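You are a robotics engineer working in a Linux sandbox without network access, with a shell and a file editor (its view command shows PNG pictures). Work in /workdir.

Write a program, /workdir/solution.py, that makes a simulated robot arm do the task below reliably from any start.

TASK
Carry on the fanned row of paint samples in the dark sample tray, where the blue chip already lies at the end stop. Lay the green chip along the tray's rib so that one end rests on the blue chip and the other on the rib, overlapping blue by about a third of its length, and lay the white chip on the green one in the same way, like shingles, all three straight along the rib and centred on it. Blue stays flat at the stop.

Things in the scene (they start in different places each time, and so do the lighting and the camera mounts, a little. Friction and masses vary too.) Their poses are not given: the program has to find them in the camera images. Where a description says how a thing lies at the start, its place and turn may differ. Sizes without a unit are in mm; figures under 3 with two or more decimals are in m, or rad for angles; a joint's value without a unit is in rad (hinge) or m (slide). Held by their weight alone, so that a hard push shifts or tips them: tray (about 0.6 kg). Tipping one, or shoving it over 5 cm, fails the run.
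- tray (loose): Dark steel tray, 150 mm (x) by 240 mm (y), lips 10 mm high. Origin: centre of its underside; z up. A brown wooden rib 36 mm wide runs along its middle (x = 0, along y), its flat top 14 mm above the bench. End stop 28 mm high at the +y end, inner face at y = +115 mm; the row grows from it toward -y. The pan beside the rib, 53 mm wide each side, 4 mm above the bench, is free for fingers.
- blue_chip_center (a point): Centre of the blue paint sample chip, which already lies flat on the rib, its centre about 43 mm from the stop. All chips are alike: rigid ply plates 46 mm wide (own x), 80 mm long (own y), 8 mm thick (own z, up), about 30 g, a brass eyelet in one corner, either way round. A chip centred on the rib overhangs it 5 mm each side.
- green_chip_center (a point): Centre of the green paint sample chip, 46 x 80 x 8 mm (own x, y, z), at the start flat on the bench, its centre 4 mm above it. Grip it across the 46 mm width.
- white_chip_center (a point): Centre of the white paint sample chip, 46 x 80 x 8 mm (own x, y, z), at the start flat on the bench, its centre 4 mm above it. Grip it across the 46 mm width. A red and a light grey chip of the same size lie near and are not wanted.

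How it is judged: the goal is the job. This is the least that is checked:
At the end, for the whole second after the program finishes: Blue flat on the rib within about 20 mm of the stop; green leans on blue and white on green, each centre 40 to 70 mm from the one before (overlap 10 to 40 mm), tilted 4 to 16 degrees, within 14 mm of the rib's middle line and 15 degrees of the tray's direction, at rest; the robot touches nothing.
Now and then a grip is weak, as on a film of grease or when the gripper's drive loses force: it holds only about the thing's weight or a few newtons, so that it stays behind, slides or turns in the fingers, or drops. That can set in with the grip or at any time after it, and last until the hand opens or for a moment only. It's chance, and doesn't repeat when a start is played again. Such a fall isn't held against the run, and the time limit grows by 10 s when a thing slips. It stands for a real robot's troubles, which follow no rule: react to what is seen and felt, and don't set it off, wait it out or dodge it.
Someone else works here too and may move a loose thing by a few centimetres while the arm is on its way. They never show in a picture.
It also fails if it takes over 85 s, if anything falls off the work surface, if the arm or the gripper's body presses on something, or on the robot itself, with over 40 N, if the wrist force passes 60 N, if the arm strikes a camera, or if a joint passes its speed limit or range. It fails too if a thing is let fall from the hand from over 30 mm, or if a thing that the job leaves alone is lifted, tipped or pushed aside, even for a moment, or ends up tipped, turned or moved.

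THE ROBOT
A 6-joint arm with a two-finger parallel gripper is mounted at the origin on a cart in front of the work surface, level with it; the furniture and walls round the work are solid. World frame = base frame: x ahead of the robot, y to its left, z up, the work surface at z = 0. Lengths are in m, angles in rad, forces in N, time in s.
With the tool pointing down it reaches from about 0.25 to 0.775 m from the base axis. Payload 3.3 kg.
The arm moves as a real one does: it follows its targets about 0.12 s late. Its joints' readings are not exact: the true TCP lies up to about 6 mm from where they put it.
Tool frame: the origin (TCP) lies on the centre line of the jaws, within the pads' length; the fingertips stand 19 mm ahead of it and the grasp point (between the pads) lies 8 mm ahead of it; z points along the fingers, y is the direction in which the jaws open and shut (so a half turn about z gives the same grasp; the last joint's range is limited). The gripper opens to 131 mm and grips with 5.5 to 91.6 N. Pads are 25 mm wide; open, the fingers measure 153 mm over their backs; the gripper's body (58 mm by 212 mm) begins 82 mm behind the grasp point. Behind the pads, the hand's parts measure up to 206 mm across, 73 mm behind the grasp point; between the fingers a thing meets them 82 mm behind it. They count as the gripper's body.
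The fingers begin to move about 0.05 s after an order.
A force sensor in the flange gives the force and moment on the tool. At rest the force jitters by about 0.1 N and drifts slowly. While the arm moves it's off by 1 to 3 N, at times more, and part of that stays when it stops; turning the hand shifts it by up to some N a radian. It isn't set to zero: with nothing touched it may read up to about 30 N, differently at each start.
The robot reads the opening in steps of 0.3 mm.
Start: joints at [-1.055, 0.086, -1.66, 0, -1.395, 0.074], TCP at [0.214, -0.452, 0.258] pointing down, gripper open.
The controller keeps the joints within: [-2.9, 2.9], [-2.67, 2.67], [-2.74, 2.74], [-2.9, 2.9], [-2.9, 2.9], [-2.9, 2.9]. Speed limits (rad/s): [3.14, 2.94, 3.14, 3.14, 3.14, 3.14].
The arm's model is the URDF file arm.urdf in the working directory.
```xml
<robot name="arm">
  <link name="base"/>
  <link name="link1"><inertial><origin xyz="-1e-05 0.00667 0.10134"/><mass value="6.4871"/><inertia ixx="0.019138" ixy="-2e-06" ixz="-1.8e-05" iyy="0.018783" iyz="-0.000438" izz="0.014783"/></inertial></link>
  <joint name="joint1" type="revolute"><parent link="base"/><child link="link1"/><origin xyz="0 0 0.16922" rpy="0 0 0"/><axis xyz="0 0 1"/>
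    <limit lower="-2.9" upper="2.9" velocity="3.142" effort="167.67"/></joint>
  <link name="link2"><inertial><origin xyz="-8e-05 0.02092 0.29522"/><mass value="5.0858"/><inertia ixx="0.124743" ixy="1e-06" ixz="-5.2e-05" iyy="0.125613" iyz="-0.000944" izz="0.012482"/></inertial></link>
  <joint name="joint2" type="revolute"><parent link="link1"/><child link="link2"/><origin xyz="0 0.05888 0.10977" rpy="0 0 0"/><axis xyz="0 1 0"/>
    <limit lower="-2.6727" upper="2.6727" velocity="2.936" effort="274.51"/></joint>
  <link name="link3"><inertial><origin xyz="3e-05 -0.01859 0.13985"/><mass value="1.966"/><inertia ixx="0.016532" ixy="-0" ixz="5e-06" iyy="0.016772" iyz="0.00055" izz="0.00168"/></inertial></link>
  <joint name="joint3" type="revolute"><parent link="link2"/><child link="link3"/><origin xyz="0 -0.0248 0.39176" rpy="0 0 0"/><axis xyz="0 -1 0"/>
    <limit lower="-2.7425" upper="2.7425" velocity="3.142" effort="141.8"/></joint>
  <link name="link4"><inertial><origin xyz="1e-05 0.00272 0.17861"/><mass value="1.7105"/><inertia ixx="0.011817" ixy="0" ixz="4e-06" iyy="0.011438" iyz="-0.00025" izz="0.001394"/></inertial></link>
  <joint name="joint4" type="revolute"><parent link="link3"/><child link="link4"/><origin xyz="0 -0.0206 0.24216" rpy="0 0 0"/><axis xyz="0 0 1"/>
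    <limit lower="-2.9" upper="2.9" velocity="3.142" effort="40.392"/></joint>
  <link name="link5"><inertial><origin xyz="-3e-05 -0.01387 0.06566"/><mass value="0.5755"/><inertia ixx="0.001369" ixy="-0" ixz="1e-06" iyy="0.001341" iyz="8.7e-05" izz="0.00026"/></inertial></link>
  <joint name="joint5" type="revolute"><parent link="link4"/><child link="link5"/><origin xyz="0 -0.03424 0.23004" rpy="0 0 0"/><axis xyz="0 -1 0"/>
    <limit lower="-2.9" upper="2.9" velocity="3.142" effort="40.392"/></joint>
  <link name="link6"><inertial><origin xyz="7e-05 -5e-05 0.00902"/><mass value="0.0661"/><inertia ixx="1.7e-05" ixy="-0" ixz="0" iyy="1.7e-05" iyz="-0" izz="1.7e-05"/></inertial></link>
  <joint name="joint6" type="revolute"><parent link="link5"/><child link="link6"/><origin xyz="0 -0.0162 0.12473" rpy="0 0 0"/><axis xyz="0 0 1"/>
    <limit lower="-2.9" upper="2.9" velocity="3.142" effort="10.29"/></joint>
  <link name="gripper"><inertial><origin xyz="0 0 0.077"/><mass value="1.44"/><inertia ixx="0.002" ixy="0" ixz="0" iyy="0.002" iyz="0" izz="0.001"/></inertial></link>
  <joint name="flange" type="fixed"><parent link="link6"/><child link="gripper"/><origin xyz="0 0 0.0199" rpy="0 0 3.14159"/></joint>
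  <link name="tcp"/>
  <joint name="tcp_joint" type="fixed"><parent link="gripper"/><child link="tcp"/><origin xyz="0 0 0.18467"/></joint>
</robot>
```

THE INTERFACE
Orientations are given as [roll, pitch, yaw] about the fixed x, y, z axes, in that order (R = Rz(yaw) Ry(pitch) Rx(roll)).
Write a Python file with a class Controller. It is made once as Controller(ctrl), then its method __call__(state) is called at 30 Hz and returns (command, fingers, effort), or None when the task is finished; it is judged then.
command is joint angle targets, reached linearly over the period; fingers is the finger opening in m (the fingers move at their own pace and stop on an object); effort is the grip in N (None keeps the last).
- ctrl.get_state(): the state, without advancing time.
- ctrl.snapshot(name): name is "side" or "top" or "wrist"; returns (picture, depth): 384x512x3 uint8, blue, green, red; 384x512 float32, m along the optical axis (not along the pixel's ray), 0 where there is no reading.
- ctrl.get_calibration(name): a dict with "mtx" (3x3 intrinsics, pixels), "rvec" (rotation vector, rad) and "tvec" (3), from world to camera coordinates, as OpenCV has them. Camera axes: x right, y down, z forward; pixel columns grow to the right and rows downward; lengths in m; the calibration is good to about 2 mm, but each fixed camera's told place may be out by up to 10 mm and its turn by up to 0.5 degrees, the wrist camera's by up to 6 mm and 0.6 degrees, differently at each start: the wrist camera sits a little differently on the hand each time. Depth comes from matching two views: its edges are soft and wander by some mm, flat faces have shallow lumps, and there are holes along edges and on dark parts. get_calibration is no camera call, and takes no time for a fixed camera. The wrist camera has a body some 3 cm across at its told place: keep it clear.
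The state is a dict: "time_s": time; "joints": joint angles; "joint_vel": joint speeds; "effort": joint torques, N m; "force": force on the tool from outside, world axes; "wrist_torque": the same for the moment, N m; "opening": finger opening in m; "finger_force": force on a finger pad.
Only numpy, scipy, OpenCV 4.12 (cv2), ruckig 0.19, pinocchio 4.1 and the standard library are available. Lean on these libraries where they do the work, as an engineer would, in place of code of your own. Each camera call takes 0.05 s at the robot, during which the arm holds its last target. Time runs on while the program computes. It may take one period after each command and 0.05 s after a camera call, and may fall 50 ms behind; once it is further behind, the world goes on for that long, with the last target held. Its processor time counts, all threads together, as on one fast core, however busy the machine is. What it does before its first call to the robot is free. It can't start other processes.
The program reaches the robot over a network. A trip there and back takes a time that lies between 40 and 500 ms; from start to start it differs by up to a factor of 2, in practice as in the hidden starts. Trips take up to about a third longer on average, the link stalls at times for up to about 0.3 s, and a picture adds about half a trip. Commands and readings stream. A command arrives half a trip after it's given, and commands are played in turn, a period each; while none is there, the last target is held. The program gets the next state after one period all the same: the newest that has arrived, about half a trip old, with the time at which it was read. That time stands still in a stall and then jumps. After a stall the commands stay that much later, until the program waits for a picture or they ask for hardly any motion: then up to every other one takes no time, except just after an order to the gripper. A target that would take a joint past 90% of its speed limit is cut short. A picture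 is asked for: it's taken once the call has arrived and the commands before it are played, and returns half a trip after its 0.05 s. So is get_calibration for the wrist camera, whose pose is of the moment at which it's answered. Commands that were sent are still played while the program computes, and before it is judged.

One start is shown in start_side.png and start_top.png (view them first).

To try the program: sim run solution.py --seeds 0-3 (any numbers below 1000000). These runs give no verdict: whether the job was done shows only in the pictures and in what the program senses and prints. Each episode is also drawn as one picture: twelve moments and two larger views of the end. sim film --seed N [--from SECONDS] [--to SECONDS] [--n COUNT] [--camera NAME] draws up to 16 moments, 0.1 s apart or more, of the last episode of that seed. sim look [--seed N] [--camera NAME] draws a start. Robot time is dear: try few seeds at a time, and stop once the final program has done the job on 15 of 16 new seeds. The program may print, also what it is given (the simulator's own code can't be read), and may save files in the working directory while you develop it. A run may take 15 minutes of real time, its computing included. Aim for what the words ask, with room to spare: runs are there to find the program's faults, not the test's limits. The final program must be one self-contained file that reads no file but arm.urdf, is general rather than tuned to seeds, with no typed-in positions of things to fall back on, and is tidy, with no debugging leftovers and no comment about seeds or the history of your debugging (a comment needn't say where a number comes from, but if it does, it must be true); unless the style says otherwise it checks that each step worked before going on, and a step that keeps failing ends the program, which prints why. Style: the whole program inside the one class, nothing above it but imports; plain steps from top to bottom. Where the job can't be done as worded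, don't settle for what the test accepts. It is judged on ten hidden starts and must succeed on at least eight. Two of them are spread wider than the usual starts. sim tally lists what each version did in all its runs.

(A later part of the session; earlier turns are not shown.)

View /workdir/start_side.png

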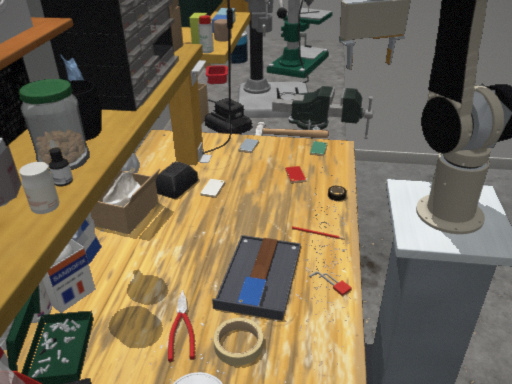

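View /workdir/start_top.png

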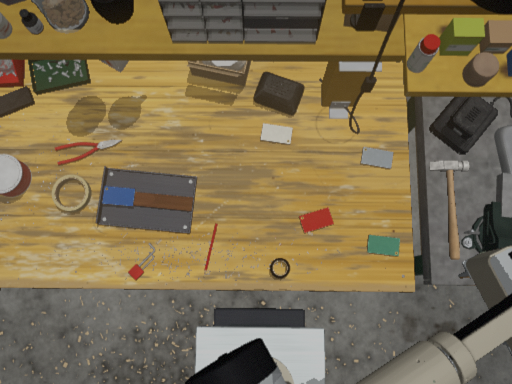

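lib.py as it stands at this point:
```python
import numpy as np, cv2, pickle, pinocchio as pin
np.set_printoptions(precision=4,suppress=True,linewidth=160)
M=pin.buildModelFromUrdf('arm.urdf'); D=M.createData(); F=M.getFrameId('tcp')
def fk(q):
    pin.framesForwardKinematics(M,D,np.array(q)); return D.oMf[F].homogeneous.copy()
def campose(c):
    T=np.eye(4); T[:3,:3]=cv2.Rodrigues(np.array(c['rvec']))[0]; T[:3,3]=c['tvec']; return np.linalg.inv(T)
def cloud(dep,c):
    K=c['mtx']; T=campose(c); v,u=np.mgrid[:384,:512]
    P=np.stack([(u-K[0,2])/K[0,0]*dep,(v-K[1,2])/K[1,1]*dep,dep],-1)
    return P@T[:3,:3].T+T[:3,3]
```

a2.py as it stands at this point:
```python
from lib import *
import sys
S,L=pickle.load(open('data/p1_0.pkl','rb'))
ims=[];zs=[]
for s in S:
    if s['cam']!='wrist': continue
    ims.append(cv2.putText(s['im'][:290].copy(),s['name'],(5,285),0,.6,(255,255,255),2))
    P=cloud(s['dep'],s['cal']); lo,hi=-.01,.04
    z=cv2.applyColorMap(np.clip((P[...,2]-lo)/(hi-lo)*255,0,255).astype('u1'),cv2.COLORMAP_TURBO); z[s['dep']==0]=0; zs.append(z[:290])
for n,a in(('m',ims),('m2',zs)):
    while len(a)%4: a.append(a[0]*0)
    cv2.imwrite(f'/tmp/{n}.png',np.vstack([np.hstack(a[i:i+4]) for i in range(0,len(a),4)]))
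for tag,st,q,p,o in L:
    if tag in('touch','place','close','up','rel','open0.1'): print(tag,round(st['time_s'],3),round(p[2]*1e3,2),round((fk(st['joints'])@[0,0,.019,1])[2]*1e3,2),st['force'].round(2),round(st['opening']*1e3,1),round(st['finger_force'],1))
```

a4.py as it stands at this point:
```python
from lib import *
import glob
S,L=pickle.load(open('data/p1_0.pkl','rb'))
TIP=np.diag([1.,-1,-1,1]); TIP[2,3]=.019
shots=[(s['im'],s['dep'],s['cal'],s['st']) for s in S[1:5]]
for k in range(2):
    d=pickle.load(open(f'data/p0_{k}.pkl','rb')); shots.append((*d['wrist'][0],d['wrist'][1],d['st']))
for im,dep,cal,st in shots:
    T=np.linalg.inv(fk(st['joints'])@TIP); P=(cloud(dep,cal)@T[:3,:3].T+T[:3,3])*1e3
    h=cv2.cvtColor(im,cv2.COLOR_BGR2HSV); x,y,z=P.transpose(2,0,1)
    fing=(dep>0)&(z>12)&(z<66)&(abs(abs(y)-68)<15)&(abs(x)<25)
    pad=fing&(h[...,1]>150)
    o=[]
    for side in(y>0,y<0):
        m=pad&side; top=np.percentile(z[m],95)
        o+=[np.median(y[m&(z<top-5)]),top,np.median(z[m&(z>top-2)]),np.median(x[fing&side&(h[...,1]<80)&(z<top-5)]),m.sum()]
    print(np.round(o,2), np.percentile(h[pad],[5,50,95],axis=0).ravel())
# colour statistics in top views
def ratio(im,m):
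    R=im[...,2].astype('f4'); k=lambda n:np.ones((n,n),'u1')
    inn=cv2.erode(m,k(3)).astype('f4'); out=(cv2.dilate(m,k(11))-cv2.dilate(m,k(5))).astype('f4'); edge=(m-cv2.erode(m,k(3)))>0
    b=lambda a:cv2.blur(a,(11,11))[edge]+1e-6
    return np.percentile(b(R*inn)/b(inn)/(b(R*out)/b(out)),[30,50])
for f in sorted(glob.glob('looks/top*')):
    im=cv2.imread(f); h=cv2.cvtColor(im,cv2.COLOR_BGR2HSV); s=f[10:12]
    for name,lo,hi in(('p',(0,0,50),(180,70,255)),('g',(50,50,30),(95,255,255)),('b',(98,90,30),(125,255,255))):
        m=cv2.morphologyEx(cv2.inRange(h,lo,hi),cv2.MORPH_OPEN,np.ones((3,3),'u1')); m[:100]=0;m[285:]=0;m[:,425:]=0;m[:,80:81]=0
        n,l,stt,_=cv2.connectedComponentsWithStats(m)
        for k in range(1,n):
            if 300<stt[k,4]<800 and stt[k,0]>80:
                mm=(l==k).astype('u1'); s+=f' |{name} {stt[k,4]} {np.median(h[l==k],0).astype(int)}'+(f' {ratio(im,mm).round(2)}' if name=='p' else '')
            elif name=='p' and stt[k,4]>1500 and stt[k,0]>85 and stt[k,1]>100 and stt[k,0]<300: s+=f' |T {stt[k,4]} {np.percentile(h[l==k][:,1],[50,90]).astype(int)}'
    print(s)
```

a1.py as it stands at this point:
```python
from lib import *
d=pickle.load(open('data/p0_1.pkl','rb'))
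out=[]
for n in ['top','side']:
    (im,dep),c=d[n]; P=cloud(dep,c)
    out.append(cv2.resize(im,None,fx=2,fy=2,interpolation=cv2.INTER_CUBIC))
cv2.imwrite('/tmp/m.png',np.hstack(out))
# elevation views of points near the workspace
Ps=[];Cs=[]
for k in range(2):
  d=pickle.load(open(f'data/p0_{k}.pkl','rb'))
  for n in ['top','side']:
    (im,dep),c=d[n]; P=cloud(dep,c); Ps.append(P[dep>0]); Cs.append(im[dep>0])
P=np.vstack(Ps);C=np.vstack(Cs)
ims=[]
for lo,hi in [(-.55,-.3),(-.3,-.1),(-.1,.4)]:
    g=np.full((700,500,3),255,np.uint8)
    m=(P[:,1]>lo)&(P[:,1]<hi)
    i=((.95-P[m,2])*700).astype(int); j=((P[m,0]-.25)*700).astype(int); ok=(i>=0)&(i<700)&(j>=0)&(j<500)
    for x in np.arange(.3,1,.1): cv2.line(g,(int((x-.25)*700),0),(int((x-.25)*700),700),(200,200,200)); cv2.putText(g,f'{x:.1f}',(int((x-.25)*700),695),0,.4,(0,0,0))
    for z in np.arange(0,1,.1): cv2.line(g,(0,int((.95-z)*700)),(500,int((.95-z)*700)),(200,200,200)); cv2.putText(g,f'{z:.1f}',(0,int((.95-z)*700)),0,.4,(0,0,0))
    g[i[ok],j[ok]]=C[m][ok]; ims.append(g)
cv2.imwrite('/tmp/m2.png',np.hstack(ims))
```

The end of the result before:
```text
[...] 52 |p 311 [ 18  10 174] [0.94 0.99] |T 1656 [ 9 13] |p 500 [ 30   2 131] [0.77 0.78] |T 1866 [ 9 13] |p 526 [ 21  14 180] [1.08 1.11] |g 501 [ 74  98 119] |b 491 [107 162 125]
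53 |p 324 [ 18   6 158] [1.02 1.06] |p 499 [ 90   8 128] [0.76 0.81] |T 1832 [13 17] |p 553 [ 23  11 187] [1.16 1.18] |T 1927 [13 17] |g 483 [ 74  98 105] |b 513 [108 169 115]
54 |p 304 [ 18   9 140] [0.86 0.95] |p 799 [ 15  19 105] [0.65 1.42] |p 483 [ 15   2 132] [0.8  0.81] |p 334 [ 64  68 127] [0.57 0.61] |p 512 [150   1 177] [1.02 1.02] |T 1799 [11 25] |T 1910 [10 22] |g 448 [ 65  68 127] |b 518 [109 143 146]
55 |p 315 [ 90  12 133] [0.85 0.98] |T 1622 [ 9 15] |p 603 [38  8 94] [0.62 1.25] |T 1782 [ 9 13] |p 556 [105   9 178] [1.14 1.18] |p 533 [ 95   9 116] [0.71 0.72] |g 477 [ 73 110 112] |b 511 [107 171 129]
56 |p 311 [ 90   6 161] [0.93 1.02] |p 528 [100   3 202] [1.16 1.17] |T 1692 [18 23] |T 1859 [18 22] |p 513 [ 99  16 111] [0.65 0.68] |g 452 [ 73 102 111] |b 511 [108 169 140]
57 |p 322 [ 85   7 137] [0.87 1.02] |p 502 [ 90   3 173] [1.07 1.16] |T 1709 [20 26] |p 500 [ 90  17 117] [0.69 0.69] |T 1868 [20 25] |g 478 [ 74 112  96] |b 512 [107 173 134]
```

```bash
cd /workdir; cat > solution.py <<'E'
from types import SimpleNamespace

import cv2
import numpy as np
import pinocchio as pin
import ruckig
from scipy.spatial.transform import Rotation


class Controller:
    """Lays the green and then the white chip as shingles on the blue one.

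    The top camera says roughly where things are; the wrist camera guides every grip and
    every placing. A step that goes wrong raises RuntimeError and the chip is started again.

    Poses are 4x4 matrices. The hand's frame lies midway between the fingertips, with z up the
    fingers, y along the jaws' travel and x towards the wrist camera. A chip's frame lies at
    the centre of its underside, with x along its length and z up.
    """

    PERIOD = 1 / 30
    TIME_LIMIT, SLIP_BONUS, TIME_PER_CHIP = 85.0, 10.0, 13.0
    TRIES_PER_CHIP = 5

    # The chips and the tray
    ROW = ("blue", "green", "white")
    LENGTH, WIDTH, THICKNESS = 0.080, 0.046, 0.008
    OVERLAP = LENGTH / 3
    LEAN = np.arcsin(THICKNESS / (LENGTH - OVERLAP))
    TRAY_WIDTH = 0.150
    HSV_RANGE = {"blue": ((98, 80, 25), (128, 255, 255)),
                 "green": ((38, 45, 25), (95, 255, 255)),
                 "white": ((0, 0, 50), (180, 50, 255)),
                 "tray": ((0, 0, 0), (180, 70, 255))}
    WHITE_CONTRAST = 0.9        # against the bench, the grey chip is darker than this

    # The hand
    TCP_TO_TIPS = 0.019
    PAD_WIDTH, PAD_LENGTH, FINGER_THICKNESS = 0.025, 0.050, 0.011
    WIDE_OPEN, SHUT = 0.131, 0.030
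    GRIP_FORCE, LOOSE_FORCE = 20.0, 5.5

    # Motion
    TRAVEL_SPEED, CARRY_SPEED, CREEP_SPEED = 0.30, 0.20, 0.005
    CARRY_HEIGHT, LOOK_HEIGHT, SEARCH_HEIGHT = 0.050, 0.065, 0.170
    LANE_X = 0.47               # long moves and turns stay this near, clear of the furniture
    CREEP_LEAD = 0.0022         # a target at most this far ahead keeps any touch light
    TOUCH_FORCE, BUMP_FORCE = 5.0, 20.0

    def __init__(self, ctrl):
        cv2.setNumThreads(1)
        self.ctrl = ctrl
        self.model = pin.buildModelFromUrdf("arm.urdf")
        self.data = self.model.createData()
        self.tcp = self.model.getFrameId("tcp")
        self.tcp_to_hand = self.pose(z=self.TCP_TO_TIPS, roll=np.pi)

        self.state = ctrl.get_state()
        self.joints = np.array(self.state["joints"])
        self.target = self.parked = self.hand()
        self.fingers, self.effort = self.WIDE_OPEN, self.GRIP_FORCE
        self.free_force = np.array(self.state["force"])
        self.holding = False

        self.cameras = {name: self.read_calibration(name) for name in ("top", "wrist")}
        self.wrist_mount = np.linalg.inv(self.hand()) @ self.cameras["wrist"].pose
        self.last_seen = {}     # colour: pose of that chip
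        self.clear_spot = {}    # colour: where that chip can be put aside
        self.rib = None         # pose on the rib's middle line, x towards the end stop
        self.laid = 1           # how many chips of the row are in place
        self.deadline = self.TIME_LIMIT
        self.steps = self.job()

    def __call__(self, state):
        self.state = state
        try:
            next(self.steps)
        except StopIteration:
            return None
        except RuntimeError as fault:
            print(f"Stopped: {fault}.")
            return None
        return self.joints, self.fingers, self.effort

    # ------------------------------------------------------------------ the job

    def job(self):
        self.calibrate_wrist_camera()
        self.survey(self.ROW)
        failures = dict.fromkeys(self.ROW, 0)
        while self.laid < len(self.ROW):
            under, colour = self.ROW[self.laid - 1:self.laid + 1]
            try:
                yield from self.pick(colour)
                yield from self.carry_to_tray(colour, under)
                yield from self.lay(colour, under)
                yield from self.check_shingle(colour, under)
                self.laid += 1
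            except RuntimeError as fault:
                print(f"{self.state['time_s']:.1f} s, {colour} chip: {fault}.")
                failures[colour] += 1
                yield from self.empty_hand(colour)
                if failures[colour] == self.TRIES_PER_CHIP:
                    raise RuntimeError(f"the {colour} chip failed {failures[colour]} times")
                if self.state["time_s"] + self.TIME_PER_CHIP > self.deadline:
                    raise RuntimeError(f"no time is left to try the {colour} chip again")
        print("The row is laid.")

    def calibrate_wrist_camera(self):
        """Shifts the camera's told place until it shows the finger pads where they are."""
        view = self.picture("wrist")
        x, y, z = np.moveaxis(self.in_frame(view.hand, view.points), -1, 0)
        fingers = (abs(x) < 0.025) & (abs(y) < 0.085) & (z > 0.012) & (z < 0.066)
        pads = fingers & (view.hsv[..., 1] > 130)
        errors = []
        for side in (1, -1):
            pad = pads & (side * y > 0.05)
            if pad.sum() < 100:
                raise RuntimeError("the wrist camera does not show the finger pads")
            errors.append([np.percentile(x[pad], 95) - self.PAD_WIDTH / 2,
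                           np.median(y[pad]) - side * self.state["opening"] / 2,
                           np.percentile(z[pad], 95) - self.PAD_LENGTH])
        self.wrist_mount[:3, 3] -= np.mean(errors, axis=0)

    def survey(self, colours):
        """Finds the chips, and with the blue one the tray, roughly with the top camera."""
        for _ in range(3):
            view = self.picture("top")
            found = {colour: self.find_chip(view, colour) for colour in colours}
            missing = [colour for colour in colours if found[colour] is None]
            if not missing:
                break
        else:
            raise RuntimeError(f"the top camera shows no {missing[0]} chip")
        self.last_seen.update(found)
        if "blue" in colours:
            self.rib = self.find_rib_roughly(view, found["blue"])
            self.last_seen["blue"] = self.rib @ self.pose(z=0.014)

    def pick(self, colour):
        for _ in range(4):
            view, chip = yield from self.look_for(colour)
            if colour not in self.clear_spot:
                self.clear_spot[colour] = self.find_clear_spot(view, chip)
            grip = self.plan_grip(view, chip)

            # Look again from just above the chip, in case it has been moved meanwhile.
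            self.fingers = grip.opening
            rise = self.pose(z=self.THICKNESS + 0.004 - grip.pose[2, 3])
            yield from self.travel(self.at_height(chip @ grip.pose, self.CARRY_HEIGHT))
            yield from self.move(chip @ grip.pose @ rise)
            view = yield from self.look()
            again = self.find_chip(view, colour, chip)
            if again is not None and self.agree(chip, again, 0.004, 4):
                break
            if again is not None:
                self.last_seen[colour] = again
        else:
            raise RuntimeError("it does not stay where it was seen")

        yield from self.move(again @ grip.pose @ rise)
        if not (yield from self.lower(again @ grip.pose)):
            raise RuntimeError("the fingers met something on the way down")
        yield from self.set_fingers(self.SHUT, self.GRIP_FORCE)
        if abs(self.state["opening"] - grip.span) > 0.004:
            raise RuntimeError("the fingers did not close on it")
        self.holding = True
        yield from self.move(self.at_height(self.target, self.CARRY_HEIGHT))
        if grip.span == self.LENGTH:
            raise RuntimeError("its sides were blocked, so it goes to a clear spot first")
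        self.chip_in_hand((yield from self.look()), colour)

    def look_for(self, colour):
        """Ends with the wrist camera close over the whole chip; returns the view and the chip."""
        searches = 0
        for _ in range(5):
            x, y = self.last_seen[colour][:2, 3]
            chip = self.facing(self.last_seen[colour], np.arctan2(y, x) + np.radians(55))
            over = self.pose(x, y, self.LOOK_HEIGHT, yaw=self.yaw(chip))
            self.fingers = self.WIDE_OPEN
            yield from self.travel(over @ self.pose(x=-0.025))
            view = yield from self.look()
            found = self.find_chip(view, colour, chip)
            if found is None:
                searches += 1
                yield from self.search(colour, over, use_top_camera=searches > 1)
                continue
            self.last_seen[colour] = found
            if self.agree(self.at_height(over, found[2, 3]), found, 0.02, 35):
                return view, found
        raise RuntimeError("the wrist camera does not find it")

    def search(self, colour, over, use_top_camera):
        """Looks for a chip that is not where it was, from higher up or with the arm away."""
        if use_top_camera:
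            yield from self.travel(self.parked)
            yield from self.settle()
            self.survey([colour])
            return
        high = self.in_lane(self.at_height(over @ self.pose(x=-0.04), self.SEARCH_HEIGHT))
        yield from self.travel(self.in_lane(self.target))
        yield from self.move(high)
        found = self.find_chip((yield from self.look()), colour, over, within=0.3)
        yield from self.move(self.at_height(high, self.LOOK_HEIGHT))
        if found is not None:
            self.last_seen[colour] = found

    def carry_to_tray(self, colour, under):
        """Brings the chip in along the rib and stops short, with the chip under it in view."""
        place = self.shingle_pose(self.last_seen[under])
        if abs(self.in_frame(self.rib, self.target[:3, 3])[1]) > 0.025:
            entry = self.shingle_pose(self.last_seen["blue"]) @ self.pose(x=-0.17)
            yield from self.travel(self.at_height(entry, self.CARRY_HEIGHT))
        yield from self.travel(self.at_height(place @ self.pose(x=-0.05), self.CARRY_HEIGHT))

    def lay(self, colour, under):
        # Line the chip up a little above its place until a fresh look asks for no change.
        for _ in range(5):
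            view = yield from self.look()
            held = self.chip_in_hand(view, colour)
            goal = self.shingle_pose(self.find_support(view, under)) @ np.linalg.inv(held)
            hover = self.pose(z=0.010) @ goal
            if self.agree(view.hand, hover, 0.003, 2):
                break
            if not self.agree(view.hand, hover, 0.010, 10):
                yield from self.travel(self.at_height(hover, self.CARRY_HEIGHT))
            yield from self.move(hover)
        else:
            raise RuntimeError("it could not be lined up over the rib")

        yield from self.move(self.pose(z=0.005) @ goal)
        if not (yield from self.lower(self.pose(z=0.0005) @ goal)):
            raise RuntimeError("it met something above its place")
        self.last_seen[colour] = goal @ held
        yield from self.let_go()

    def check_shingle(self, colour, under):
        x, y = self.last_seen[colour][:2, 3]
        yield from self.move(self.pose(x, y, 0.075, yaw=self.yaw(self.rib)) @ self.pose(x=-0.02))
        view = yield from self.look()
        chip = self.find_chip(view, colour, self.last_seen[colour])
        if chip is None:
            raise RuntimeError("it is not seen on the rib")
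        self.last_seen[colour] = chip
        if not self.agree(self.shingle_pose(self.find_support(view, under)), chip, 0.006, 4):
            raise RuntimeError("it does not lie straight in its place")

    def empty_hand(self, colour):
        """After a fault: puts a chip still held down on its clear spot, and draws back."""
        if self.holding:
            spot = self.pose(*self.clear_spot[colour], yaw=self.yaw(self.target))
            was_held_by_ends = self.state["opening"] > (self.WIDTH + self.LENGTH) / 2
            try:
                yield from self.travel(self.at_height(spot, self.CARRY_HEIGHT))
                self.effort = self.LOOSE_FORCE      # lets a crooked chip turn flat on the bench
                yield from self.move(spot @ self.pose(z=0.010), speed=0.04)
                yield from self.lower(spot @ self.pose(z=0.003))
                self.last_seen[colour] = spot @ self.pose(yaw=np.pi / 2 * was_held_by_ends)
            except RuntimeError as fault:
                if self.holding:
                    raise
                print(f"While putting it aside: {fault}.")
        if self.fingers == self.SHUT:
            yield from self.let_go()
        if self.target[2, 3] < self.CARRY_HEIGHT:
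            yield from self.move(self.at_height(self.target, self.CARRY_HEIGHT))

    # ------------------------------------------------------------------ planning

    def shingle_pose(self, under):
        """The pose of a chip on the rib's middle line that leans on the near edge of `under`."""
        edge = (under @ self.pose(x=-self.LENGTH / 2, z=self.THICKNESS))[:3, 3]
        along, _, up = self.in_frame(self.rib, edge)
        return (self.rib @ self.pose(x=along, z=up, pitch=-self.LEAN)
                @ self.pose(x=self.OVERLAP - self.LENGTH / 2))

    def plan_grip(self, view, chip):
        """Picks the deepest, most central grip with room for the fingers, by the ends at need."""
        points = self.in_frame(chip, view.points[view.scene])
        points = points[np.abs(points).max(axis=1) < 0.07]
        end_turn = np.pi / 2 * np.sign(np.arctan2(chip[1, 3], chip[0, 3]) - self.yaw(chip))
        options = [(self.WIDTH, 0.0, shift) for shift in np.linspace(-0.02, 0.02, 9)]
        options += [(self.LENGTH, end_turn, shift) for shift in (-0.008, 0.0, 0.008)]
        grips = []
        for span, turn, shift in options:
            frame = self.pose(yaw=turn) @ self.pose(x=shift)
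            x, y, z = self.in_frame(frame, points).T
            beside = (abs(x) < self.PAD_WIDTH / 2 + 0.002) & (abs(y) > span / 2 + 0.003)
            for gap in (0.007, 0.004):
                swept = beside & (abs(y) < span / 2 + gap + self.FINGER_THICKNESS + 0.002)
                if swept.sum() < 50:
                    continue
                height = max(0.002, np.percentile(z[swept], 99) + 0.001)
                cost = height + 0.1 * abs(shift) - 0.2 * gap + 0.01 * abs(turn)
                if height < self.THICKNESS - 0.0025:
                    grips.append(SimpleNamespace(cost=cost, span=span, opening=span + 2 * gap,
                                                 pose=frame @ self.pose(z=height)))
        if not grips:
            raise RuntimeError("there is no room for the fingers beside it")
        return min(grips, key=lambda grip: grip.cost)

    def find_clear_spot(self, view, chip):
        """The bare piece of bench nearest the chip with room for it and the fingers."""
        cell, size = 0.003, 130
        x, y, _ = np.moveaxis(abs(self.in_frame(chip, view.points)), -1, 0)
        own = (x < self.LENGTH / 2 + 0.005) & (y < self.WIDTH / 2 + 0.005)
        bare = view.scene & (own | (abs(view.points[..., 2] - view.bench) < 0.0025))
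        corner = chip[:2, 3] - cell * size / 2
        cells = ((view.points[bare][:, :2] - corner) / cell).astype(int).clip(0, size - 1)
        free = np.zeros((size, size), np.uint8)
        free[tuple(cells.T)] = 1
        free = cv2.morphologyEx(free, cv2.MORPH_CLOSE, np.ones((2, 2), np.uint8))
        room = cv2.distanceTransform(np.pad(free[1:-1, 1:-1], 1), cv2.DIST_L2, 5) * cell
        spots = corner + cell * np.argwhere(room >= min(0.06, room.max()))
        nearest = spots[np.linalg.norm(spots - chip[:2, 3], axis=1).argmin()]
        return (*nearest, view.bench)

    # ------------------------------------------------------------------ seeing

    def read_calibration(self, name):
        calibration = self.ctrl.get_calibration(name)
        to_camera = np.eye(4)
        to_camera[:3, :3] = Rotation.from_rotvec(np.ravel(calibration["rvec"])).as_matrix()
        to_camera[:3, 3] = np.ravel(calibration["tvec"])
        rows, columns = np.mgrid[:384, :512]
        pixels = np.dstack([columns, rows, np.ones_like(rows)])
        return SimpleNamespace(pose=np.linalg.inv(to_camera), focal=calibration["mtx"][0][0],
                               rays=pixels @ np.linalg.inv(calibration["mtx"]).T)

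    def look(self):
        yield from self.settle()
        self.free_force = np.array(self.state["force"])
        return self.picture("wrist")

    def picture(self, name):
        """Takes a picture, with a world point for each pixel and masks of what is worth a look."""
        image, depth = self.ctrl.snapshot(name)
        self.state = self.ctrl.get_state()
        hand, camera = self.hand(), self.cameras[name]
        eye = hand @ self.wrist_mount if name == "wrist" else camera.pose
        rays = camera.rays @ eye[:3, :3].T
        depth = cv2.medianBlur(depth, 5)
        points = eye[:3, 3] + rays * depth[..., None]
        height = points[..., 2]
        scene = (depth > 0) & (height > -0.03) & (height < 0.085)
        if name == "top":
            # Its depth is too coarse for chips: all is taken to lie at a chip's height.
            scene |= depth == 0
            depth = (self.THICKNESS - eye[2, 3]) / rays[..., 2]
            points = eye[:3, 3] + rays * depth[..., None]
            height = points[..., 2]
        pixel_size = np.maximum(depth, 0.01) / camera.focal
        slope = np.hypot(*np.gradient(cv2.GaussianBlur(height, (3, 3), 0))) / pixel_size
        hsv = cv2.cvtColor(image, cv2.COLOR_BGR2HSV)
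        wood = scene & (height < 0.013) & cv2.inRange(hsv, (10, 90, 0), (35, 255, 255)).astype(bool)
        return SimpleNamespace(name=name, hand=hand, red=image[..., 2].astype(np.float32), hsv=hsv,
                               points=points, pixel_size=pixel_size, scene=scene,
                               flat=scene & (slope < 0.9),
                               bench=np.median(height[wood]) if wood.any() else 0.0)

    def find_chip(self, view, colour, expected=None, within=0.09):
        """The pose of the chip of that colour, its x the way `expected` points, or None."""
        painted = cv2.inRange(view.hsv, *self.HSV_RANGE[colour]).astype(bool) & view.scene
        cores = self.morph(painted & view.flat, cv2.MORPH_OPEN, 2)
        count, labels, stats, _ = cv2.connectedComponentsWithStats(cores.astype(np.uint8))
        best, best_score = None, 0.0
        for label in np.flatnonzero(stats[1:count, cv2.CC_STAT_AREA] > 250) + 1:
            core = labels == label
            share = (view.pixel_size[core] ** 2).sum() / (self.LENGTH * self.WIDTH)
            if not 0.3 < share < 1.4:
                continue
            chip = self.fit_chip(view, core, painted)
            if chip is None:
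                continue
            if expected is None:
                if not 0.25 < np.hypot(*chip[:2, 3]) < 0.775:
                    continue
            elif np.linalg.norm(chip[:2, 3] - expected[:2, 3]) < within:
                chip = self.facing(chip, self.yaw(expected))
            else:
                continue
            score = self.contrast(view, core) - self.WHITE_CONTRAST if colour == "white" else share
            if score > best_score:
                best, best_score = chip, score
        return best

    def fit_chip(self, view, core, painted):
        """Fits a chip's top face to a patch of the picture; None if it has the wrong size."""
        points = view.points[core]
        centre = points.mean(axis=0)
        normal = np.linalg.eigh(np.cov(points.T))[1][:, 0]
        face = self.pose(*centre)
        face[:3, :3] = Rotation.align_vectors(normal * np.sign(normal[2]), [0, 0, 1])[0].as_matrix()
        patch = self.morph(core, cv2.MORPH_DILATE, 4) & painted
        points = self.in_frame(face, view.points[patch])
        outline = points[abs(points[:, 2]) < self.THICKNESS / 2, :2].astype(np.float32)
        middle, seen, angle = cv2.minAreaRect(outline)
        face = face @ self.pose(*middle, yaw=np.radians(angle))

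        # A chip of which little shows is one that lies along the hand.
        ahead = view.hand[:3, 0]
        sideways = abs(ahead @ face[:3, 0]) < abs(ahead @ face[:3, 1])
        if seen[1] > seen[0] if max(seen) > self.WIDTH + 0.010 else sideways:
            face, seen = face @ self.pose(yaw=np.pi / 2), seen[::-1]
        shortest = 0.035 if view.name == "wrist" else self.LENGTH - 0.015
        if not (shortest < seen[0] < self.LENGTH + 0.008 and abs(seen[1] - self.WIDTH) < 0.010):
            return None

        # What is hidden lies under the hand or the next chip, unless the picture's top cuts it.
        if view.name == "wrist":
            hidden_side = ahead if patch[0].any() else -ahead
            for axis, lack in enumerate(np.subtract((self.LENGTH, self.WIDTH), seen)):
                if lack > 0.003:
                    face[:3, 3] += face[:3, axis] * np.round(hidden_side @ face[:3, axis]) * lack / 2
        return face @ self.pose(z=-self.THICKNESS)

    def contrast(self, view, core):
        """A patch's brightness over that right beside it; shadows dim both and so cancel."""
        near, far = np.round(np.array([0.006, 0.014]) / np.median(view.pixel_size[core])).astype(int)
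        inside = self.morph(core, cv2.MORPH_ERODE, 1)
        around = self.morph(core, cv2.MORPH_DILATE, far) & ~self.morph(core, cv2.MORPH_DILATE, near)
        rim, window = core & ~inside, (2 * far + 1, 2 * far + 1)
        means = [(cv2.blur(view.red * mask, window)[rim] + 1e-6)
                 / (cv2.blur(mask.astype(np.float32), window)[rim] + 1e-6) for mask in (inside, around)]
        return np.percentile(means[0] / means[1], 30)

    def chip_in_hand(self, view, colour):
        """The held chip's pose in the hand's frame."""
        chip = self.find_chip(view, colour, view.hand, within=0.03)
        if chip is None or not self.agree(self.at_height(view.hand, chip[2, 3]), chip, 0.03, 12):
            raise RuntimeError("it has slid or turned in the fingers")
        return np.linalg.inv(view.hand) @ chip

    def find_support(self, view, colour):
        """Finds the last chip of the row and the rib afresh, and checks how that chip lies."""
        chip = self.find_chip(view, colour, self.last_seen[colour], within=0.12)
        if chip is None:
            raise RuntimeError(f"the {colour} chip is not seen in the tray")
        rib = self.find_rib(view, chip)
        moved = self.pose(*(chip[:2, 3] - self.last_seen[colour][:2, 3]))
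        self.last_seen["blue"] = moved @ self.last_seen["blue"]
        self.last_seen[colour], self.rib = chip, rib
        if colour == "blue":
            if chip[2, 2] < np.cos(np.radians(4)):
                raise RuntimeError("the blue chip does not lie flat")
        else:
            along, _, up = self.in_frame(rib, chip[:3, 3])
            if not self.agree(rib @ self.pose(x=along, z=up, pitch=-self.LEAN), chip, 0.007, 5):
                if self.holding:
                    self.laid -= 1
                raise RuntimeError(f"the {colour} chip has been knocked askew")
        return chip

    def find_rib_roughly(self, view, blue):
        """The blue chip lies at the stop, so the rib runs from the tray's middle towards it."""
        steel = cv2.inRange(view.hsv, *self.HSV_RANGE["tray"]).astype(bool) & view.scene
        on_blue = np.linalg.norm(view.points[..., :2] - blue[:2, 3], axis=-1) < self.WIDTH
        tray = self.joined_to(self.morph(steel, cv2.MORPH_OPEN, 2) | on_blue, on_blue)
        dx, dy = blue[:2, 3] - np.median(view.points[tray][:, :2], axis=0)
        return self.at_height(self.facing(blue, np.arctan2(dy, dx)), 0.0)

    def find_rib(self, view, chip):
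        """The rib's middle line lies midway between the tray's two side lips."""
        height = view.points[..., 2] - view.bench
        on_chip = np.linalg.norm(view.points - chip[:3, 3], axis=-1) < self.WIDTH / 2
        tray = self.joined_to(self.morph(view.scene & (height > 0.002), cv2.MORPH_OPEN, 1), on_chip)
        steel = cv2.inRange(view.hsv, *self.HSV_RANGE["tray"]).astype(bool)
        guess = self.pose(*chip[:2, 3], yaw=self.yaw(self.rib))
        x, y, _ = self.in_frame(guess, view.points[tray & steel & (height < 0.013)]).T
        cuts = []
        for along in np.arange(-0.15, 0.15, 0.005):
            cut = y[abs(x - along) < 0.0025]
            if cut.size and -0.005 < np.ptp(cut) - self.TRAY_WIDTH < 0.010:
                cuts.append((along, (cut.min() + cut.max()) / 2))
        if len(cuts) < 8:
            raise RuntimeError("the tray's sides are not seen")
        dx, dy, x0, y0 = cv2.fitLine(np.float32(cuts) * 1000, cv2.DIST_HUBER, 0, 0.01, 0.001).ravel()
        return guess @ self.pose(x0 / 1000, y0 / 1000, yaw=np.arctan(dy / dx))

    @staticmethod
    def morph(mask, operation, radius):
        kernel = np.ones((2 * radius + 1, 2 * radius + 1), np.uint8)
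        return cv2.morphologyEx(mask.astype(np.uint8), operation, kernel).astype(bool)

    @staticmethod
    def joined_to(mask, seed):
        labels = cv2.connectedComponents(mask.astype(np.uint8))[1]
        return np.isin(labels, np.unique(labels[mask & seed]))

    # ------------------------------------------------------------------ moving

    def travel(self, goal):
        """Goes to a pose at or above carrying height: first up, and by the lane if it is far."""
        if self.target[2, 3] < self.CARRY_HEIGHT:
            yield from self.move(self.at_height(self.target, self.CARRY_HEIGHT))
        to_the_tray = self.holding and abs(self.in_frame(self.rib, self.target[:3, 3])[1]) < 0.025
        if not self.agree(self.target, goal, 0.3 if to_the_tray else 0.12, 40):
            yield from self.move(self.in_lane(self.target))
            yield from self.move(self.in_lane(goal))
        yield from self.move(goal)

    def move(self, goal, speed=None):
        """Moves the hand in a straight line; brakes if the chip is lost or something is hit."""
        speed = speed or (self.CARRY_SPEED if self.holding else self.TRAVEL_SPEED)
        plan, step = ruckig.InputParameter(6), ruckig.OutputParameter(6)
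        plan.current_position = self.coordinates(self.target)
        plan.target_position = self.coordinates(goal)
        plan.max_velocity = [speed] * 3 + [1.5] * 3
        plan.max_acceleration = [1.0] * 3 + [4.0] * 3
        plan.max_jerk = [10.0] * 3 + [40.0] * 3
        plan.synchronization = ruckig.Synchronization.Phase
        generator = ruckig.Ruckig(6, self.PERIOD)
        force_limit = self.contact_force() + self.BUMP_FORCE
        bumped, result = False, ruckig.Result.Working
        while result == ruckig.Result.Working:
            result = generator.update(plan, step)
            step.pass_to_input(plan)
            self.aim(self.pose(*step.new_position))
            yield
            bumped |= self.contact_force() > force_limit
            if bumped or self.chip_lost():
                plan.control_interface = ruckig.ControlInterface.Velocity
                plan.synchronization = ruckig.Synchronization.Time
        self.check_grip()
        if bumped:
            raise RuntimeError("the hand bumped into something")

    def lower(self, goal):
        """Creeps down to the goal, stopping at a touch. Returns whether it got there."""
        end = np.array(self.coordinates(goal))
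        for _ in range(round(6 / self.PERIOD)):
            here = np.array(self.coordinates(self.target))
            drop = here[2] - end[2]
            if drop < 1e-6 or self.contact_force() > self.TOUCH_FORCE:
                break
            if self.hand()[2, 3] - here[2] < self.CREEP_LEAD:
                share = min(1.0, self.CREEP_SPEED * self.PERIOD / drop)
                self.aim(self.pose(*(here + share * (end - here))))
            yield
            self.check_grip()
        yield from self.settle()
        return self.hand()[2, 3] - end[2] < 0.0025

    def settle(self):
        """Waits until the readings show the arm at rest on its target, or held short of it."""
        for _ in range(round(1.2 / self.PERIOD)):
            yield
            self.check_grip()
            still = np.abs(self.state["joint_vel"]).max() < 0.008
            if still and self.agree(self.target, self.hand(), 0.0015, 0.5):
                return

    def set_fingers(self, opening, effort):
        """Orders an opening and waits until the fingers have moved and stopped again."""
        self.fingers, self.effort = opening, effort
        start = changed = self.state
        for _ in range(round(2 / self.PERIOD)):
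            yield
            if abs(self.state["opening"] - changed["opening"]) > 0.0005:
                changed = self.state
            elif changed is not start and self.state["time_s"] - changed["time_s"] > 0.12:
                return

    def let_go(self):
        self.holding = False
        opening = max(self.state["opening"], self.WIDTH) + 0.012
        yield from self.set_fingers(opening, self.GRIP_FORCE)
        if self.state["opening"] < opening - 0.006:
            raise RuntimeError("the fingers did not open")

    def chip_lost(self):
        return self.holding and self.state["opening"] < self.WIDTH - 0.005

    def check_grip(self):
        if self.chip_lost():
            self.holding = False
            self.deadline += self.SLIP_BONUS
            self.last_seen[self.in_hand] = self.at_height(self.hand(), 0.0)
            raise RuntimeError("it slipped out of the fingers")

    def contact_force(self):
        return np.linalg.norm(self.state["force"] - self.free_force)

    def hand(self):
        """The hand's pose by the joints' readings."""
        pin.framesForwardKinematics(self.model, self.data, np.array(self.state["joints"]))
        return self.data.oMf[self.tcp].homogeneous @ self.tcp_to_hand

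    def aim(self, pose):
        """Sets the joint targets for a hand pose close to the last one."""
        goal = pin.SE3(pose @ np.linalg.inv(self.tcp_to_hand))
        joints = self.joints.copy()
        for _ in range(4):
            pin.framesForwardKinematics(self.model, self.data, joints)
            error = pin.log6(self.data.oMf[self.tcp].actInv(goal)).vector
            jacobian = pin.computeFrameJacobian(self.model, self.data, joints, self.tcp)
            joints += np.linalg.solve(jacobian, error)
        in_range = np.all(abs(joints) < self.model.upperPositionLimit - 0.02)
        in_time = np.all(abs(joints - self.joints) < self.model.velocityLimit * self.PERIOD)
        if not (in_range and in_time):
            raise RuntimeError("the arm cannot reach there")
        self.joints, self.target = joints, pose

    # ------------------------------------------------------------------ poses

    @staticmethod
    def pose(x=0.0, y=0.0, z=0.0, roll=0.0, pitch=0.0, yaw=0.0):
        return pin.SE3(pin.rpy.rpyToMatrix(roll, pitch, yaw), np.array([x, y, z], float)).homogeneous

    def coordinates(self, pose):
        """Position and angles, the yaw within half a turn of the arm's own direction."""
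        roll, pitch, yaw = pin.rpy.matrixToRpy(pose[:3, :3])
        bearing = np.arctan2(pose[1, 3], pose[0, 3])
        return [*pose[:3, 3], roll, pitch, bearing + (yaw - bearing + np.pi) % (2 * np.pi) - np.pi]

    def yaw(self, pose):
        return self.coordinates(pose)[5]

    def facing(self, chip, yaw):
        """The same chip, with its x along whichever of its two directions is nearer that yaw."""
        return chip if np.cos(self.yaw(chip) - yaw) >= 0 else chip @ self.pose(yaw=np.pi)

    def at_height(self, pose, z):
        return self.pose(z=z - pose[2, 3]) @ pose

    def in_lane(self, pose):
        return self.pose(x=min(0.0, self.LANE_X - pose[0, 3])) @ pose

    @staticmethod
    def in_frame(frame, points):
        return (points - frame[:3, 3]) @ frame[:3, :3]

    @staticmethod
    def agree(a, b, distance, degrees):
        turn = np.linalg.norm(pin.log3(a[:3, :3].T @ b[:3, :3]))
        return np.linalg.norm(a[:3, 3] - b[:3, 3]) < distance and turn < np.radians(degrees)
E
python3 - <<'E'
s=open('/workdir/solution.py').read()
s=s.replace("self.holding = False\n\n        self.cameras","self.holding = None     # colour of the chip in the hand\n\n        self.cameras")
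s=s.replace("self.holding = True","self.holding = colour")
s=s.replace("""            self.holding = False
            self.deadline += self.SLIP_BONUS
            self.last_seen[self.in_hand] = self.at_height(self.hand(), 0.0)
""","""            self.last_seen[self.holding] = self.at_height(self.hand(), 0.0)
            self.holding = None
            self.deadline += self.SLIP_BONUS
""")
s=s.replace("self.holding = False","self.holding = None")
open('/workdir/solution.py','w').write(s)
E
cat > off.py <<'E'
from lib import *
import glob,time,importlib,solution
from solution import Controller as C
S,L=pickle.load(open('data/p1_0.pkl','rb'))
class Fake:
    def __init__(s): s.set(S[1])
    def set(s,sh): s.sh=sh
    def get_state(s): return s.sh['st']
    def get_calibration(s,n): return S[0]['cal'] if n=='top' else S[1]['cal']
    def snapshot(s,n): return s.sh['im'],s.sh['dep']
f=Fake(); c=C(f); m0=c.wrist_mount.copy(); c.calibrate_wrist_camera(); print((c.wrist_mount-m0)[:3,3]*1e3)
def show(T): 
    if T is None: return None
    k=np.array(c.coordinates(T)); return np.r_[k[:3]*1e3,np.degrees(k[3:])].round(1)
f.set(S[0]); t=time.time(); c.survey(C.ROW); print(time.time()-t,{k:show(v) for k,v in c.last_seen.items()},show(c.rib))
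for sh in S[2:]:
    if sh['cam']!='wrist': continue
    f.set(sh); t=time.time(); v=c.picture('wrist'); t1=time.time()
    o=[sh['name'],round(v.bench*1e3,1)]
    for col in C.ROW:
        ch=c.find_chip(v,col,v.hand,within=.4)
        if ch is not None: o+=[col,show(ch)]
        if col=='blue' and ch is not None: o+=['rib',show(c.find_rib(v,ch))]
        if col=='green' and sh['name'][0]=='g': g=c.plan_grip(v,ch); o+=[show(g.pose),g.opening,np.round(c.find_clear_spot(v,ch),3)]
    print(*o,round(t1-t,3),round(time.time()-t1,3))
# survey on stills, with borrowed calibration and flat depth
cal=S[0]['cal']; T=campose(cal); rays=c.cameras['top'].rays@T[:3,:3].T; flat=(-T[2,3]/rays[...,2]).astype('f4'); flat[:75]=.5; flat[290:]=3; flat[:,420:]=3
tiles=[]
for fn in sorted(glob.glob('looks/top*'))+[f'pics/look_{i}.png' for i in range(7,13)]:
    im=cv2.imread(fn); f.set(dict(im=im,dep=flat,st=S[0]['st']))
    try: c.survey(C.ROW)
    except RuntimeError as e: print(fn,e); continue
    im=im.copy()
    for k,P in list(c.last_seen.items()):
        pts=[(P@[a,b,0,1])[:3] for a,b in((0,0),(-.18 if k=='blue' else .04,0))]
        uv=cv2.projectPoints(np.array(pts),cal['rvec'],cal['tvec'],cal['mtx'],None)[0].reshape(2,2).round().astype(int)
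        cv2.line(im,tuple(map(int,uv[0])),tuple(map(int,uv[1])),{'blue':(255,255,0),'green':(0,255,0),'white':(255,0,255)}[k],2)
    tiles.append(im[100:290,100:430])
while len(tiles)%6: tiles.append(tiles[0]*0)
cv2.imwrite('/tmp/m.png',np.vstack([np.hstack(tiles[i:i+6]) for i in range(0,len(tiles),6)]))
E
python3 off.py
```

View /tmp/m.png

```text
[-0.7602  0.646  -2.3003]
0.13480830192565918 {'blue': array([530.2, 271.4,  14. ,   0. ,  -0. ,  77.9]), 'green': array([ 444.4, -141.2,    0. ,    0. ,   -0. ,   91.3]), 'white': array([ 432.5, -279.1,    0. ,    0. ,   -0. ,   87.9])} [530.2 271.4   0.    0.   -0.   77.9]
high 1.8 green [ 447.1 -149.9    1.6    0.2    0.2  -89.4] white [ 435.  -289.4    0.8    0.2   -0.3   87.9] 0.032 0.029
g0.1 1.8 green [ 443.7 -151.3    1.9   -0.3    0.    91.2] [ 0.  0.  2.  0. -0.  0.] 0.06 [ 0.444 -0.145  0.002] 0.029 0.049
g0.05 2.1 green [ 444.4 -151.4    2.2   -0.3    0.    90.9] [ 5.  0.  2.  0. -0.  0.] 0.06 [ 0.444 -0.118  0.002] 0.022 0.043
o0.1 2.1 green [ 444.2 -150.8    2.2   -0.3   -0.    90.8] 0.022 0.009
o0.066 2.2 green [ 444.1 -151.1    2.2   -0.2   -0.    91.2] 0.023 0.01
o0.046 2.2 green [ 444.1 -151.1    2.3   -0.3    0.    91.2] 0.026 0.012
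o0.02 2.1 green [ 444.4 -151.     2.3   -0.2    0.1   91.6] 0.031 0.014
o0 2.1 green [ 444.1 -151.     2.3    0.     0.2   91.2] 0.03 0.01
o0.066 2.2 green [ 444.3 -150.9    2.2   -0.2    0.1   90.7] 0.026 0.01
g25 2.3 green [ 444.1 -151.5    2.4   -0.1    0.1   90.7] [  0.   0.   2.   0.   0. -90.] 0.094 [ 0.444 -0.091  0.002] 0.032 0.079
touch 2.5 green [ 444.2 -151.5    2.6   -0.1    0.    90.6] 0.027 0.01
closed 2.4 green [ 444.3 -151.5    2.6   -0.2    0.1   90.9] 0.034 0.013
held 2.2 green [ 444.2 -151.5   44.9   -0.2    0.1   90.9] 0.035 0.013
Traceback (most recent call last):
  File "/workdir/off.py", line 23, in <module>
    if col=='blue' and ch is not None: o+=['rib',show(c.find_rib(v,ch))]
                                                      ~~~~~~~~~~^^^^^^
  File "/workdir/solution.py", line 478, in find_rib
    return guess @ self.pose(x0 / 1000, y0 / 1000, yaw=np.arctan(dy / dx))
                   ~~~~~~~~~^^^^^^^^^^^^^^^^^^^^^^^^^^^^^^^^^^^^^^^^^^^^^^
  File "/workdir/solution.py", line 608, in pose
    return pin.SE3(pin.rpy.rpyToMatrix(roll, pitch, yaw), np.array([x, y, z], float)).homogeneous
                   ~~~~~~~~~~~~~~~~~~~^^^^^^^^^^^^^^^^^^
Boost.Python.ArgumentError: Python argument types in
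    None.rpyToMatrix(float, float, numpy.float32)
did not match C++ signature:
    rpyToMatrix(Eigen::MatrixBase<Eigen::Matrix<double, 3, 1, 0, 3, 1> > rpy)
    rpyToMatrix(double roll, double pitch, double yaw)
```

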